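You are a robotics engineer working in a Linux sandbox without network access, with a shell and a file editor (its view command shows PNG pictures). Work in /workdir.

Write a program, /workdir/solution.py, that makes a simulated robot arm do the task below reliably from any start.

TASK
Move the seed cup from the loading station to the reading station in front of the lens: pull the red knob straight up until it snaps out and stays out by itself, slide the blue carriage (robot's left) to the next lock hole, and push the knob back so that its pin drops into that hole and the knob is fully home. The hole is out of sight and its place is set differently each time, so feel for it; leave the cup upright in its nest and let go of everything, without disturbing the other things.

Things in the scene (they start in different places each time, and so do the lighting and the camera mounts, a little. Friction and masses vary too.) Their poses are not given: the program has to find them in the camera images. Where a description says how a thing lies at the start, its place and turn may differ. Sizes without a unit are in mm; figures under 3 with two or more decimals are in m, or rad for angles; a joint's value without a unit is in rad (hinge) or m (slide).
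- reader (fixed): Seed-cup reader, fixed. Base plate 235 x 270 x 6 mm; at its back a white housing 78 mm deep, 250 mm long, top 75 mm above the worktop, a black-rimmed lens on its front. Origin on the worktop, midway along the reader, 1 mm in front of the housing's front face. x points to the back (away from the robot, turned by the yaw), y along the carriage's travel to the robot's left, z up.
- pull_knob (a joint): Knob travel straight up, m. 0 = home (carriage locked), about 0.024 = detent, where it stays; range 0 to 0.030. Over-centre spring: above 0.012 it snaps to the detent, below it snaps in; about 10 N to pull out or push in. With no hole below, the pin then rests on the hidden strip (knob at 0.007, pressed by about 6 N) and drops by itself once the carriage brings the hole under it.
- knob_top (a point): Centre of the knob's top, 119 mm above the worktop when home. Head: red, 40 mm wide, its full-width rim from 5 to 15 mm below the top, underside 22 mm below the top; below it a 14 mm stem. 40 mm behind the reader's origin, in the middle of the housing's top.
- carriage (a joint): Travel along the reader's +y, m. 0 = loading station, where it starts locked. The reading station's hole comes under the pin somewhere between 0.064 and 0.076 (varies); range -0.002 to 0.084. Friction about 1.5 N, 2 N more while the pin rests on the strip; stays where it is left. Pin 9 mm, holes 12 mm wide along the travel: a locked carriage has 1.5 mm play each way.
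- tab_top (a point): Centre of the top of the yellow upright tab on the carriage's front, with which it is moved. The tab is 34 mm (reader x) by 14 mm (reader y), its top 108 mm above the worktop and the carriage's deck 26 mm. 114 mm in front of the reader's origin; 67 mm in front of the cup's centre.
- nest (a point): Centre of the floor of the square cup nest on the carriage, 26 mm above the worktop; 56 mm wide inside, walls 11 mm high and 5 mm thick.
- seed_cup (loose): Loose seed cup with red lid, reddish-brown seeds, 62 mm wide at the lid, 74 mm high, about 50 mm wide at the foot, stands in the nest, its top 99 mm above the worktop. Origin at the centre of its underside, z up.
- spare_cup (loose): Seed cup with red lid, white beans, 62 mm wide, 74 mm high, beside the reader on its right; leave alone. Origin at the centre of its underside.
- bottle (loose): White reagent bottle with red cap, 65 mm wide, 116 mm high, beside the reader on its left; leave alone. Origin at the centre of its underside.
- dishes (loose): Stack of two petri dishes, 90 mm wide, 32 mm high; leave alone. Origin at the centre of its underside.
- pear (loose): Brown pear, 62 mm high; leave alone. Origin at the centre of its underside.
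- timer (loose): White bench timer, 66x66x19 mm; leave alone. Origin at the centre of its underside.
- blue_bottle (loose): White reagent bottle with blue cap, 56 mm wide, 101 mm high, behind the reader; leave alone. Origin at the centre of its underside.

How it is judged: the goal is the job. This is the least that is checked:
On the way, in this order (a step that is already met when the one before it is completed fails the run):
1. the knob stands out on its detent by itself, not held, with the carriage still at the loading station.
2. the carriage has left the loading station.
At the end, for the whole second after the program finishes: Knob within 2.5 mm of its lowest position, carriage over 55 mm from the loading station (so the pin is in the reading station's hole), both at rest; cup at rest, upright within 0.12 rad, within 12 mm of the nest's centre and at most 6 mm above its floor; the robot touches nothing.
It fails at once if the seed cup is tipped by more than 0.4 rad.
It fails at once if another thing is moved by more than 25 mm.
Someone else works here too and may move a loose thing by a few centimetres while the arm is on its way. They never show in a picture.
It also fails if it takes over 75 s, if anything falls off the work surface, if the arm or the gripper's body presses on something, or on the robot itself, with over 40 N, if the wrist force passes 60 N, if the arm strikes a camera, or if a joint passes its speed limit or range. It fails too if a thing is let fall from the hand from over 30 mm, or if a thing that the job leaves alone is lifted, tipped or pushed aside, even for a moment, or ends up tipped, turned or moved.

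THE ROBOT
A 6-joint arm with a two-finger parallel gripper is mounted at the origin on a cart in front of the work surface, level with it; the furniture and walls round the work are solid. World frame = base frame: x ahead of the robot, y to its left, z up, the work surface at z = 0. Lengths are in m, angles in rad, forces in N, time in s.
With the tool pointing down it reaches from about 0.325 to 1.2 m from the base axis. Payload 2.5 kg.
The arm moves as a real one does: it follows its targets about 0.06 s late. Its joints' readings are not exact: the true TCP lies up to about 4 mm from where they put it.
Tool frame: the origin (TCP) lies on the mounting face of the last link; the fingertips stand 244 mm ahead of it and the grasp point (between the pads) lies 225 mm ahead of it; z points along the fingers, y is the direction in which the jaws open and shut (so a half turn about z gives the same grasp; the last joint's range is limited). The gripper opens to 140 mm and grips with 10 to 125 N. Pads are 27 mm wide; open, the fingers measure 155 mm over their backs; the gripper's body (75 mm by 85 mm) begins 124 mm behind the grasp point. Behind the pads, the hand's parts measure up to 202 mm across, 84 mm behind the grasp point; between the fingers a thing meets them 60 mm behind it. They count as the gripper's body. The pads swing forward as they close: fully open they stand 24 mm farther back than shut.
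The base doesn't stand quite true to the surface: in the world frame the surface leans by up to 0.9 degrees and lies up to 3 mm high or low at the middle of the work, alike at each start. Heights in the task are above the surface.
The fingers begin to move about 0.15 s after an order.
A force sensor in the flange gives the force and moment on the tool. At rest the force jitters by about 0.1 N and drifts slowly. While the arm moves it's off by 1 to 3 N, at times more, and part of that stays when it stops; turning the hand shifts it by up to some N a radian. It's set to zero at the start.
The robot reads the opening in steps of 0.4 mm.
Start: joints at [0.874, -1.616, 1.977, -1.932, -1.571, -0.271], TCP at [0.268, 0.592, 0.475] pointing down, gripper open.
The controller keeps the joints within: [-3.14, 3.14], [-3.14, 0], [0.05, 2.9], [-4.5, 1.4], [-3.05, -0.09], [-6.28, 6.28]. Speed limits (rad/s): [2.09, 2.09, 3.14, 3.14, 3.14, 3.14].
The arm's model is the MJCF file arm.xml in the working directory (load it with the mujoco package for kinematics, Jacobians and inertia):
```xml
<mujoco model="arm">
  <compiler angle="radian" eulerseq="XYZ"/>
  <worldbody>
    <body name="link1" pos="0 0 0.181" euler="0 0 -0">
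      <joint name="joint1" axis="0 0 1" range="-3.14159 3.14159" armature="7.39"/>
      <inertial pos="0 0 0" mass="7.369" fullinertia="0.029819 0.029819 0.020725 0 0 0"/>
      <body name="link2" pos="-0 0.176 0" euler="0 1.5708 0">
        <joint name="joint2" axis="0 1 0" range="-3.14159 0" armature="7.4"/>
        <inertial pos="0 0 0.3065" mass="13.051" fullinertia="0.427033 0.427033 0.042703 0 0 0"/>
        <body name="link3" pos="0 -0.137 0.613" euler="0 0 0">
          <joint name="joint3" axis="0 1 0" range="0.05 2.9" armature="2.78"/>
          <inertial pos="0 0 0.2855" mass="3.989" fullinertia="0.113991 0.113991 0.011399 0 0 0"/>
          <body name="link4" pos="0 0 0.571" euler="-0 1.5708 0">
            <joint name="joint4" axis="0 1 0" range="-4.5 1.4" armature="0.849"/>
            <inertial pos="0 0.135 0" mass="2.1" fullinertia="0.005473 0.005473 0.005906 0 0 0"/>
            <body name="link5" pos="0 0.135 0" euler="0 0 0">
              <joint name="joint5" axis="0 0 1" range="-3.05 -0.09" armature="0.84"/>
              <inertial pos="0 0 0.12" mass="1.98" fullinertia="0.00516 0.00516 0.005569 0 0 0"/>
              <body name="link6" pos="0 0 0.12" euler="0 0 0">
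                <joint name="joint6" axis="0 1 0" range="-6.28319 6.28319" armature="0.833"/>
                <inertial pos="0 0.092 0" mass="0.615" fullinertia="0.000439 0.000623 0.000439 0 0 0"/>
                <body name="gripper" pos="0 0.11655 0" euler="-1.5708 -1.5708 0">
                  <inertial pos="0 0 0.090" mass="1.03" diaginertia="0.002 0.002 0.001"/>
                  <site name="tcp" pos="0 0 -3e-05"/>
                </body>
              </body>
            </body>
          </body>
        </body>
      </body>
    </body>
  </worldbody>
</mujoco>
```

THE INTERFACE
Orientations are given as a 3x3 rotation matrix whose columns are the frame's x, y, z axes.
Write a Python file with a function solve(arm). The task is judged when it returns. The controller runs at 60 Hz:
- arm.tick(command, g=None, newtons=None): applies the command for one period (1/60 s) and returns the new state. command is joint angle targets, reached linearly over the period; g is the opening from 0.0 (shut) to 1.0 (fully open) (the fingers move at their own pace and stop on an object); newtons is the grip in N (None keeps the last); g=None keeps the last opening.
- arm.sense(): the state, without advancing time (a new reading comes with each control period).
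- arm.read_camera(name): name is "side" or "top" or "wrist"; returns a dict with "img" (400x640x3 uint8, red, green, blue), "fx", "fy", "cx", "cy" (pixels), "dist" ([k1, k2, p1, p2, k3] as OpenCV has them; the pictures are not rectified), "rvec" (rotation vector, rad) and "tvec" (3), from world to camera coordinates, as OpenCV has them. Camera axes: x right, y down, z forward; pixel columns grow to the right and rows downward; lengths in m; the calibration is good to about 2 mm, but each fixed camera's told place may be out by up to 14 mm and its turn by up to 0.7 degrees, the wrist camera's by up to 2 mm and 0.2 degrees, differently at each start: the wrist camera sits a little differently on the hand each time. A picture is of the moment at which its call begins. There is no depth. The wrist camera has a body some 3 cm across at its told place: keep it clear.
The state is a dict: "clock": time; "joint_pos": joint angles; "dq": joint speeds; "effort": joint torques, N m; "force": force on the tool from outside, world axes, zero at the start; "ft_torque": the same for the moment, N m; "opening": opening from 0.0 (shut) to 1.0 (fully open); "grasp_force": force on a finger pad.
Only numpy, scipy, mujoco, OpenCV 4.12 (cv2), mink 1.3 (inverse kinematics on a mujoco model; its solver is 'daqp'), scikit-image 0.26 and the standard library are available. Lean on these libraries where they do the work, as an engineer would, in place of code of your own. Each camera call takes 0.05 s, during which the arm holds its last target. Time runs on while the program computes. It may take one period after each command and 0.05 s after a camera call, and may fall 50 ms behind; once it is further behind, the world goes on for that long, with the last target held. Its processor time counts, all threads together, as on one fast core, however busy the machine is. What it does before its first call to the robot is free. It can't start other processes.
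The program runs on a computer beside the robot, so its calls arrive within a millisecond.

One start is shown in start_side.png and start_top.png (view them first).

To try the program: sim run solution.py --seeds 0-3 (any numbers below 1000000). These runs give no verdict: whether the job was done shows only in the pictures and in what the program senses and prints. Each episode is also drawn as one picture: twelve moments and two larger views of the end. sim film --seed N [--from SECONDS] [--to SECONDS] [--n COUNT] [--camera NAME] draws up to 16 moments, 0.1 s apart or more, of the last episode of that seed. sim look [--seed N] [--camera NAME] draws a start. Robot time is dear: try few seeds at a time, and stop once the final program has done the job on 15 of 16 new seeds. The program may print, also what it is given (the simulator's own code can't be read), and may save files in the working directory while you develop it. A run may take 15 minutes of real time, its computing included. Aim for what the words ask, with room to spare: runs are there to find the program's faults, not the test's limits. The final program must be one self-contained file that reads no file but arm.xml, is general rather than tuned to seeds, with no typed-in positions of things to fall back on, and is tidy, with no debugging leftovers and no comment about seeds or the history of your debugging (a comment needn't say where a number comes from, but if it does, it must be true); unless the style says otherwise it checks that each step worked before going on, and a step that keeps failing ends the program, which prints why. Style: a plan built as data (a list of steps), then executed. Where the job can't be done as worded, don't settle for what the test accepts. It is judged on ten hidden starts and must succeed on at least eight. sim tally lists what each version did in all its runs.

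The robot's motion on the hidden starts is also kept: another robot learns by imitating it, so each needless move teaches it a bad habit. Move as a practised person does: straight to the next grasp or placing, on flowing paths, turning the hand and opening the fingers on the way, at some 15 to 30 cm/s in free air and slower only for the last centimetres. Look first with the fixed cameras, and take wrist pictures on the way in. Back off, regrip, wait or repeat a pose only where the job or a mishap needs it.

View /workdir/start_side.png

View /workdir/start_top.png

```bash
cd /workdir; ls -la; sim --help; sim run --help; sim look --help; sim film --help; nproc
```

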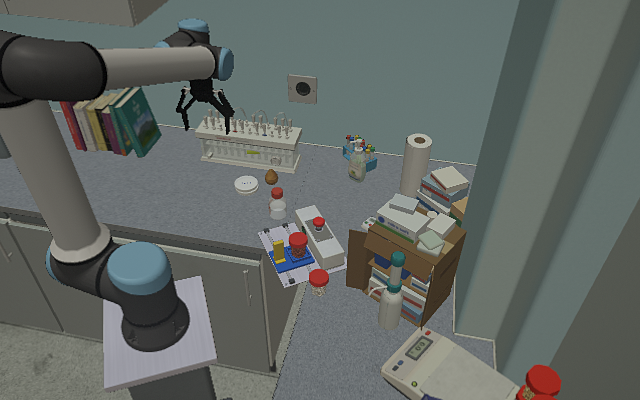

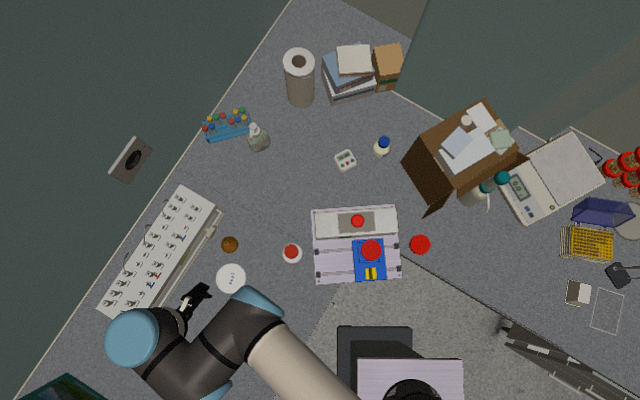

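```text
total 792
drwxr-xr-x  3 agent agent   4096 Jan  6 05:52 .
drwxr-xr-x 23 root  root    4096 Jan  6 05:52 ..
-rw-r--r--  1 agent agent   1915 Jan  1  1970 arm.xml
drwxr-xr-x  2 agent agent   4096 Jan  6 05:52 pics
-rw-r--r--  1 agent agent 346184 Jan  1  1970 start_side.png
-rw-r--r--  1 agent agent 445836 Jan  1  1970 start_top.png
usage: sim [-h] {run,look,film,tally} ...

positional arguments:
  {run,look,film,tally}

options:
  -h, --help            show this help message and exit
usage: sim run [-h] [--seeds SEEDS] [--film] program

positional arguments:
  program

options:
  -h, --help     show this help message and exit
  --seeds SEEDS
  --film
usage: sim look [-h] [--seed SEED] [--camera CAMERA]

options:
  -h, --help       show this help message and exit
  --seed SEED
  --camera CAMERA
usage: sim film [-h] [--seed SEED] [--from START] [--to STOP] [--n N]
                [--camera CAMERA]

options:
  -h, --help       show this help message and exit
  --seed SEED
  --from START
  --to STOP
  --n N
  --camera CAMERA
4
```

```bash
cd /workdir; mkdir -p data; cat > cap.py <<'E'
import pickle, numpy as np, cv2, os
def solve(arm):
    d={n:arm.read_camera(n) for n in ("top","side","wrist")}
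    d['s']=arm.sense()
    for n in ("top","side","wrist"):
        c=d[n]; R=cv2.Rodrigues(np.array(c['rvec'],float))[0]
        print(n,{k:v for k,v in c.items() if k!='img'}, -R.T@np.array(c['tvec']), R.T.round(3))
    print(d['s'])
    pickle.dump(d,open('data/start_%06d.pkl'%(abs(d['top']['tvec'][0])*1e9%1e6),'wb'))
E
time sim run cap.py --seeds 0-5; ls data pics
```

```text
seed 0: ran (1.45 s)
  peaks (forces smoothed over 0.04 s; joint_speed as a share of its limit): {'wrist_N': 0.03, 'joint_speed': 0.0}
  printed:
    top {'fx': 446.31201204111056, 'fy': 446.31201204111056, 'cx': 326.19119508093803, 'cy': 196.8148263017128, 'dist': array([-0.00896661,  0.        ,  0.        ,  0.        ,  0.        ]), 'rvec': array([ 2.13833552, -2.14303648,  0.18862267]), 'tvec': array([0.29853277, 0.62072192, 1.31437605])} [0.39795586 0.3127033  1.39493717] [[-0.003 -0.986  0.164]
     [-1.     0.001 -0.011]
     [ 0.011 -0.164 -0.986]]
    side {'fx': 514.4305278523569, 'fy': 514.4305278523569, 'cx': 320.4355642597062, 'cy': 204.52628296377588, 'dist': array([0.0118809, 0.       , 0.       , 0.       , 0.       ]), 'rvec': array([ 2.24800613, -0.40399827,  0.16286128]), 'tvec': array([-0.45259932,  0.37451632,  1.51030952])} [ 0.13756629 -1.0111592   1.25887888] [[ 0.94  -0.234  0.249]
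     [-0.341 -0.607  0.718]
     [-0.017 -0.76  -0.65 ]]
    wrist {'fx': 417.13799107612715, 'fy': 417.13799107612715, 'cx': 321.41505656776974, 'cy': 201.7081627585924, 'dist': array([-0.07465741,  0.        ,  0.        ,  0.        ,  0.        ]), 'rvec': array([-2.86713801,  0.61953331,  0.06655563]), 'tvec': array([0.0191771 , 0.60834766, 0.5962386 ])} [0.28013434 0.66394616 0.4545936 ] [[ 0.911 -0.404 -0.087]
     [-0.413 -0.89  -0.192]
     [-0.     0.211 -0.978]]
    {'clock': 0.15, 'joint_pos': array([ 0.87399403, -1.61630088,  1.97740952, -1.93189259, -1.57080541,
           -0.27098355]), 'dq': array([ 0.0002906 , -0.0004707 , -0.00076791, -0.00013122,  0.00021779,
            0.00027578]), 'effort': array([ 3.24141444e-01, -4.00682378e+01, -4.47253123e+01, -4.24227390e+00,
            8.43508363e-03, -2.12264894e-02]), 'force': array([-0.02024549,  0.14893298, -0.0865797 ]), 'ft_torque': array([ 0.00964736, -0.00609918, -0.00326278]), 'grasp_force': 0.0, 'opening': 1.0011428571428571}
seed 1: ran (1.45 s)
  peaks (forces smoothed over 0.04 s; joint_speed as a share of its limit): {'wrist_N': 0.03, 'joint_speed': 0.0}
  printed:
    top {'fx': 446.31201204111056, 'fy': 446.31201204111056, 'cx': 326.19119508093803, 'cy': 196.8148263017128, 'dist': array([-0.00896661,  0.        ,  0.        ,  0.        ,  0.        ]), 'rvec': array([ 2.13300636, -2.17239527,  0.16207291]), 'tvec': array([0.3008212 , 0.57298481, 1.31925552])} [0.38789347 0.30492964 1.38412307] [[-0.019 -0.99   0.14 ]
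     [-1.     0.018 -0.011]
     [ 0.008 -0.14  -0.99 ]]
    side {'fx': 514.4305278523569, 'fy': 514.4305278523569, 'cx': 320.4355642597062, 'cy': 204.52628296377588, 'dist': array([0.0118809, 0.       , 0.       , 0.       , 0.       ]), 'rvec': array([ 2.27928944, -0.38830559,  0.1687109 ]), 'tvec': array([-0.47538157,  0.34918518,  1.52842943])} [ 0.15524756 -1.00676919  1.28309332] [[ 0.944 -0.223  0.243]
     [-0.33  -0.633  0.701]
     [-0.003 -0.742 -0.671]]
    wrist {'fx': 417.13799107612715, 'fy': 417.13799107612715, 'cx': 321.41505656776974, 'cy': 201.7081627585924, 'dist': array([-0.07465741,  0.        ,  0.        ,  0.        ,  0.        ]), 'rvec': array([-2.86713801,  0.61953331,  0.06655563]), 'tvec': array([0.01917809, 0.60834871, 0.59623489])} [0.28013354 0.66394679 0.45458975] [[ 0.911 -0.404 -0.087]
     [-0.413 -0.89  -0.192]
     [-0.     0.211 -0.978]]
    {'clock': 0.15, 'joint_pos': array([ 0.87399844, -1.61629907,  1.97739836, -1.93189044, -1.57081922,
           -0.27100117]), 'dq': array([-0.00036513, -0.00059574, -0.00019953, -0.0009854 , -0.00061607,
            0.00096386]), 'effort': array([ 2.36205697e-01, -4.01137867e+01, -4.46754822e+01, -4.23974614e+00,
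            2.61577769e-02,  3.91674080e-02]), 'force': array([ 0.15671501, -0.01977567,  0.03681934]), 'ft_torque': array([-0.0012594 ,  0.00052159, -0.00315733]), 'grasp_force': 0.0, 'opening': 1.0011428571428571}
seed 2: ran (1.45 s)
  peaks (forces smoothed over 0.04 s; joint_speed as a share of its limit): {'wrist_N': 0.03, 'joint_speed': 0.0}
  printed:
    top {'fx': 446.31201204111056, 'fy': 446.31201204111056, 'cx': 326.19119508093803, 'cy': 196.8148263017128, 'dist': array([-0.00896661,  0.        ,  0.        ,  0.        ,  0.        ]), 'rvec': array([ 2.10404762, -2.16892388,  0.17843481]), 'tvec': array([0.30566022, 0.59955109, 1.34191918])} [0.38098419 0.29393908 1.42200128] [[-0.03  -0.986  0.164]
     [-1.     0.03  -0.005]
     [-0.    -0.164 -0.987]]
    side {'fx': 514.4305278523569, 'fy': 514.4305278523569, 'cx': 320.4355642597062, 'cy': 204.52628296377588, 'dist': array([0.0118809, 0.       , 0.       , 0.       , 0.       ]), 'rvec': array([ 2.24113177, -0.38176046,  0.17500334]), 'tvec': array([-0.48256596,  0.40698784,  1.50972867])} [ 0.16255771 -1.00692653  1.27963417] [[ 0.944 -0.214  0.252]
     [-0.33  -0.605  0.725]
     [-0.002 -0.767 -0.642]]
    wrist {'fx': 417.13799107612715, 'fy': 417.13799107612715, 'cx': 321.41505656776974, 'cy': 201.7081627585924, 'dist': array([-0.07465741,  0.        ,  0.        ,  0.        ,  0.        ]), 'rvec': array([-2.86713801,  0.61953331,  0.06655563]), 'tvec': array([0.01917953, 0.60835396, 0.59623151])} [0.28013405 0.66395141 0.45458535] [[ 0.911 -0.404 -0.087]
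     [-0.413 -0.89  -0.192]
     [-0.     0.211 -0.978]]
    {'clock': 0.15, 'joint_pos': array([ 0.87400387, -1.61628678,  1.97740135, -1.93189927, -1.57080559,
           -0.27099371]), 'dq': array([-0.00047673, -0.00029327,  0.00044322, -0.00031941,  0.00057235,
            0.00033035]), 'effort': array([ 2.42753031e-01, -4.01464375e+01, -4.47066461e+01, -4.27285119e+00,
            3.15798457e-03, -4.40788540e-02]), 'force': array([-0.09111809,  0.03075058,  0.09457239]), 'ft_torque': array([ 0.0026443 , -0.00054473, -0.00554373]), 'grasp_force': 0.0, 'opening': 1.0011428571428571}
seed 3: ran (1.45 s)
  peaks (forces smoothed over 0.04 s; joint_speed as a share of its limit): {'wrist_N': 0.03, 'joint_speed': 0.0}
  printed:
    top {'fx': 446.31201204111056, 'fy': 446.31201204111056, 'cx': 326.19119508093803, 'cy': 196.8148263017128, 'dist': array([-0.00896661,  0.        ,  0.        ,  0.        ,  0.        ]), 'rvec': array([ 2.13706272, -2.16157311,  0.17024265]), 'tvec': array([0.28535312, 0.59641274, 1.34485958])} [0.39533821 0.29394696 1.41530376] [[-0.012 -0.989  0.147]
     [-1.     0.011 -0.011]
     [ 0.009 -0.147 -0.989]]
    side {'fx': 514.4305278523569, 'fy': 514.4305278523569, 'cx': 320.4355642597062, 'cy': 204.52628296377588, 'dist': array([0.0118809, 0.       , 0.       , 0.       , 0.       ]), 'rvec': array([ 2.27140724, -0.35137815,  0.2072462 ]), 'tvec': array([-0.49344448,  0.34862412,  1.51579533])} [ 0.13690546 -1.00582989  1.27758555] [[ 0.948 -0.184  0.261]
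     [-0.317 -0.633  0.706]
     [ 0.035 -0.752 -0.659]]
    wrist {'fx': 417.13799107612715, 'fy': 417.13799107612715, 'cx': 321.41505656776974, 'cy': 201.7081627585924, 'dist': array([-0.07465741,  0.        ,  0.        ,  0.        ,  0.        ]), 'rvec': array([-2.86713801,  0.61953331,  0.06655563]), 'tvec': array([0.01917781, 0.60834998, 0.59623677])} [0.28013447 0.66394818 0.45459132] [[ 0.911 -0.404 -0.087]
     [-0.413 -0.89  -0.192]
     [-0.     0.211 -0.978]]
    {'clock': 0.15, 'joint_pos': array([ 0.87400047, -1.61628708,  1.97740395, -1.93189749, -1.57079813,
           -0.27101025]), 'dq': array([-4.35465095e-04,  2.96346461e-04,  2.66506036e-04, -2.44308151e-04,
            8.51558871e-04,  5.22019642e-06]), 'effort': array([ 2.41967096e-01, -4.01255471e+01, -4.46984231e+01, -4.29005406e+00,
            2.22270333e-02,  1.39915884e-02]), 'force': array([ 0.07584543, -0.07474775, -0.14577556]), 'ft_torque': array([-0.0014889 , -0.01204558,  0.00285143]), 'grasp_force': 0.0, 'opening': 1.0011428571428571}
seed 4: ran (1.45 s)
  peaks (forces smoothed over 0.04 s; joint_speed as a share of its limit): {'wrist_N': 0.03, 'joint_speed': 0.0}
  printed:
    top {'fx': 446.31201204111056, 'fy': 446.31201204111056, 'cx': 326.19119508093803, 'cy': 196.8148263017128, 'dist': array([-0.00896661,  0.        ,  0.        ,  0.        ,  0.        ]), 'rvec': array([ 2.10063605, -2.17868628,  0.19515557]), 'tvec': array([0.30239095, 0.60566859, 1.29744476])} [0.39145407 0.30289993 1.37719025] [[-0.037 -0.985  0.167]
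     [-0.999  0.035 -0.017]
     [ 0.011 -0.167 -0.986]]
    side {'fx': 514.4305278523569, 'fy': 514.4305278523569, 'cx': 320.4355642597062, 'cy': 204.52628296377588, 'dist': array([0.0118809, 0.       , 0.       , 0.       , 0.       ]), 'rvec': array([ 2.26603349, -0.36213962,  0.19166208]), 'tvec': array([-0.48516732,  0.36438574,  1.52283299])} [ 0.14483641 -1.00822962  1.28439872] [[ 0.947 -0.196  0.254]
     [-0.32  -0.627  0.71 ]
     [ 0.02  -0.754 -0.657]]
    wrist {'fx': 417.13799107612715, 'fy': 417.13799107612715, 'cx': 321.41505656776974, 'cy': 201.7081627585924, 'dist': array([-0.07465741,  0.        ,  0.        ,  0.        ,  0.        ]), 'rvec': array([-2.86713801,  0.61953331,  0.06655563]), 'tvec': array([0.01917804, 0.60834717, 0.59623429])} [0.28013291 0.66394528 0.45458949] [[ 0.911 -0.404 -0.087]
     [-0.413 -0.89  -0.192]
     [-0.     0.211 -0.978]]
    {'clock': 0.15, 'joint_pos': array([ 0.87401086, -1.6163001 ,  1.97740196, -1.93189556, -1.57080095,
           -0.27099999]), 'dq': array([ 9.07769221e-04, -1.91806771e-05,  9.74167313e-04, -7.04506877e-04,
            4.02051625e-04,  7.43077567e-04]), 'effort': array([ 2.87279135e-01, -4.01036519e+01, -4.46703093e+01, -4.23029752e+00,
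            2.30162504e-02,  1.55037944e-02]), 'force': array([ 0.15263797, -0.04457064,  0.23320226]), 'ft_torque': array([ 0.00416262, -0.00294628,  0.0032432 ]), 'grasp_force': 0.0, 'opening': 1.0011428571428571}
seed 5: ran (1.45 s)
  peaks (forces smoothed over 0.04 s; joint_speed as a share of its limit): {'wrist_N': 0.03, 'joint_speed': 0.0}
  printed:
    top {'fx': 446.31201204111056, 'fy': 446.31201204111056, 'cx': 326.19119508093803, 'cy': 196.8148263017128, 'dist': array([-0.00896661,  0.        ,  0.        ,  0.        ,  0.        ]), 'rvec': array([ 2.10877259, -2.16133673,  0.2012592 ]), 'tvec': array([0.29613001, 0.6010044 , 1.3293514 ])} [0.36718256 0.30133651 1.41083227] [[-0.026 -0.984  0.174]
     [-1.     0.023 -0.015]
     [ 0.01  -0.175 -0.985]]
    side {'fx': 514.4305278523569, 'fy': 514.4305278523569, 'cx': 320.4355642597062, 'cy': 204.52628296377588, 'dist': array([0.0118809, 0.       , 0.       , 0.       , 0.       ]), 'rvec': array([ 2.24819197, -0.36444305,  0.15735154]), 'tvec': array([-0.46118481,  0.38381017,  1.52322702])} [ 0.16286153 -1.01702078  1.27254355] [[ 0.95  -0.208  0.233]
     [-0.312 -0.611  0.727]
     [-0.009 -0.764 -0.646]]
    wrist {'fx': 417.13799107612715, 'fy': 417.13799107612715, 'cx': 321.41505656776974, 'cy': 201.7081627585924, 'dist': array([-0.07465741,  0.        ,  0.        ,  0.        ,  0.        ]), 'rvec': array([-2.86713801,  0.61953331,  0.06655563]), 'tvec': array([0.0191789 , 0.60835352, 0.59623398])} [0.28013466 0.66395124 0.45458786] [[ 0.911 -0.404 -0.087]
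     [-0.413 -0.89  -0.192]
     [-0.     0.211 -0.978]]
    {'clock': 0.15, 'joint_pos': array([ 0.8740047 , -1.61630426,  1.97739822, -1.93190151, -1.57079651,
           -0.27101522]), 'dq': array([ 3.50738404e-04, -3.57466530e-04, -9.52346608e-05,  4.93200038e-04,
            9.53708821e-04,  2.43483962e-04]), 'effort': array([ 2.67174933e-01, -4.01257914e+01, -4.46923180e+01, -4.27061808e+00,
           -2.76725190e-03,  4.95982331e-03]), 'force': array([-0.21899329, -0.238378  ,  0.16392173]), 'ft_torque': array([-0.00474795, -0.0072089 , -0.0019801 ]), 'grasp_force': 0.0, 'opening': 1.0011428571428571}
6 run
data:
start_130014.pkl
start_353121.pkl
start_390948.pkl
start_532774.pkl
start_660220.pkl
start_821204.pkl

pics:

real	0m38.525s
user	0m0.083s
sys	0m0.022s
```

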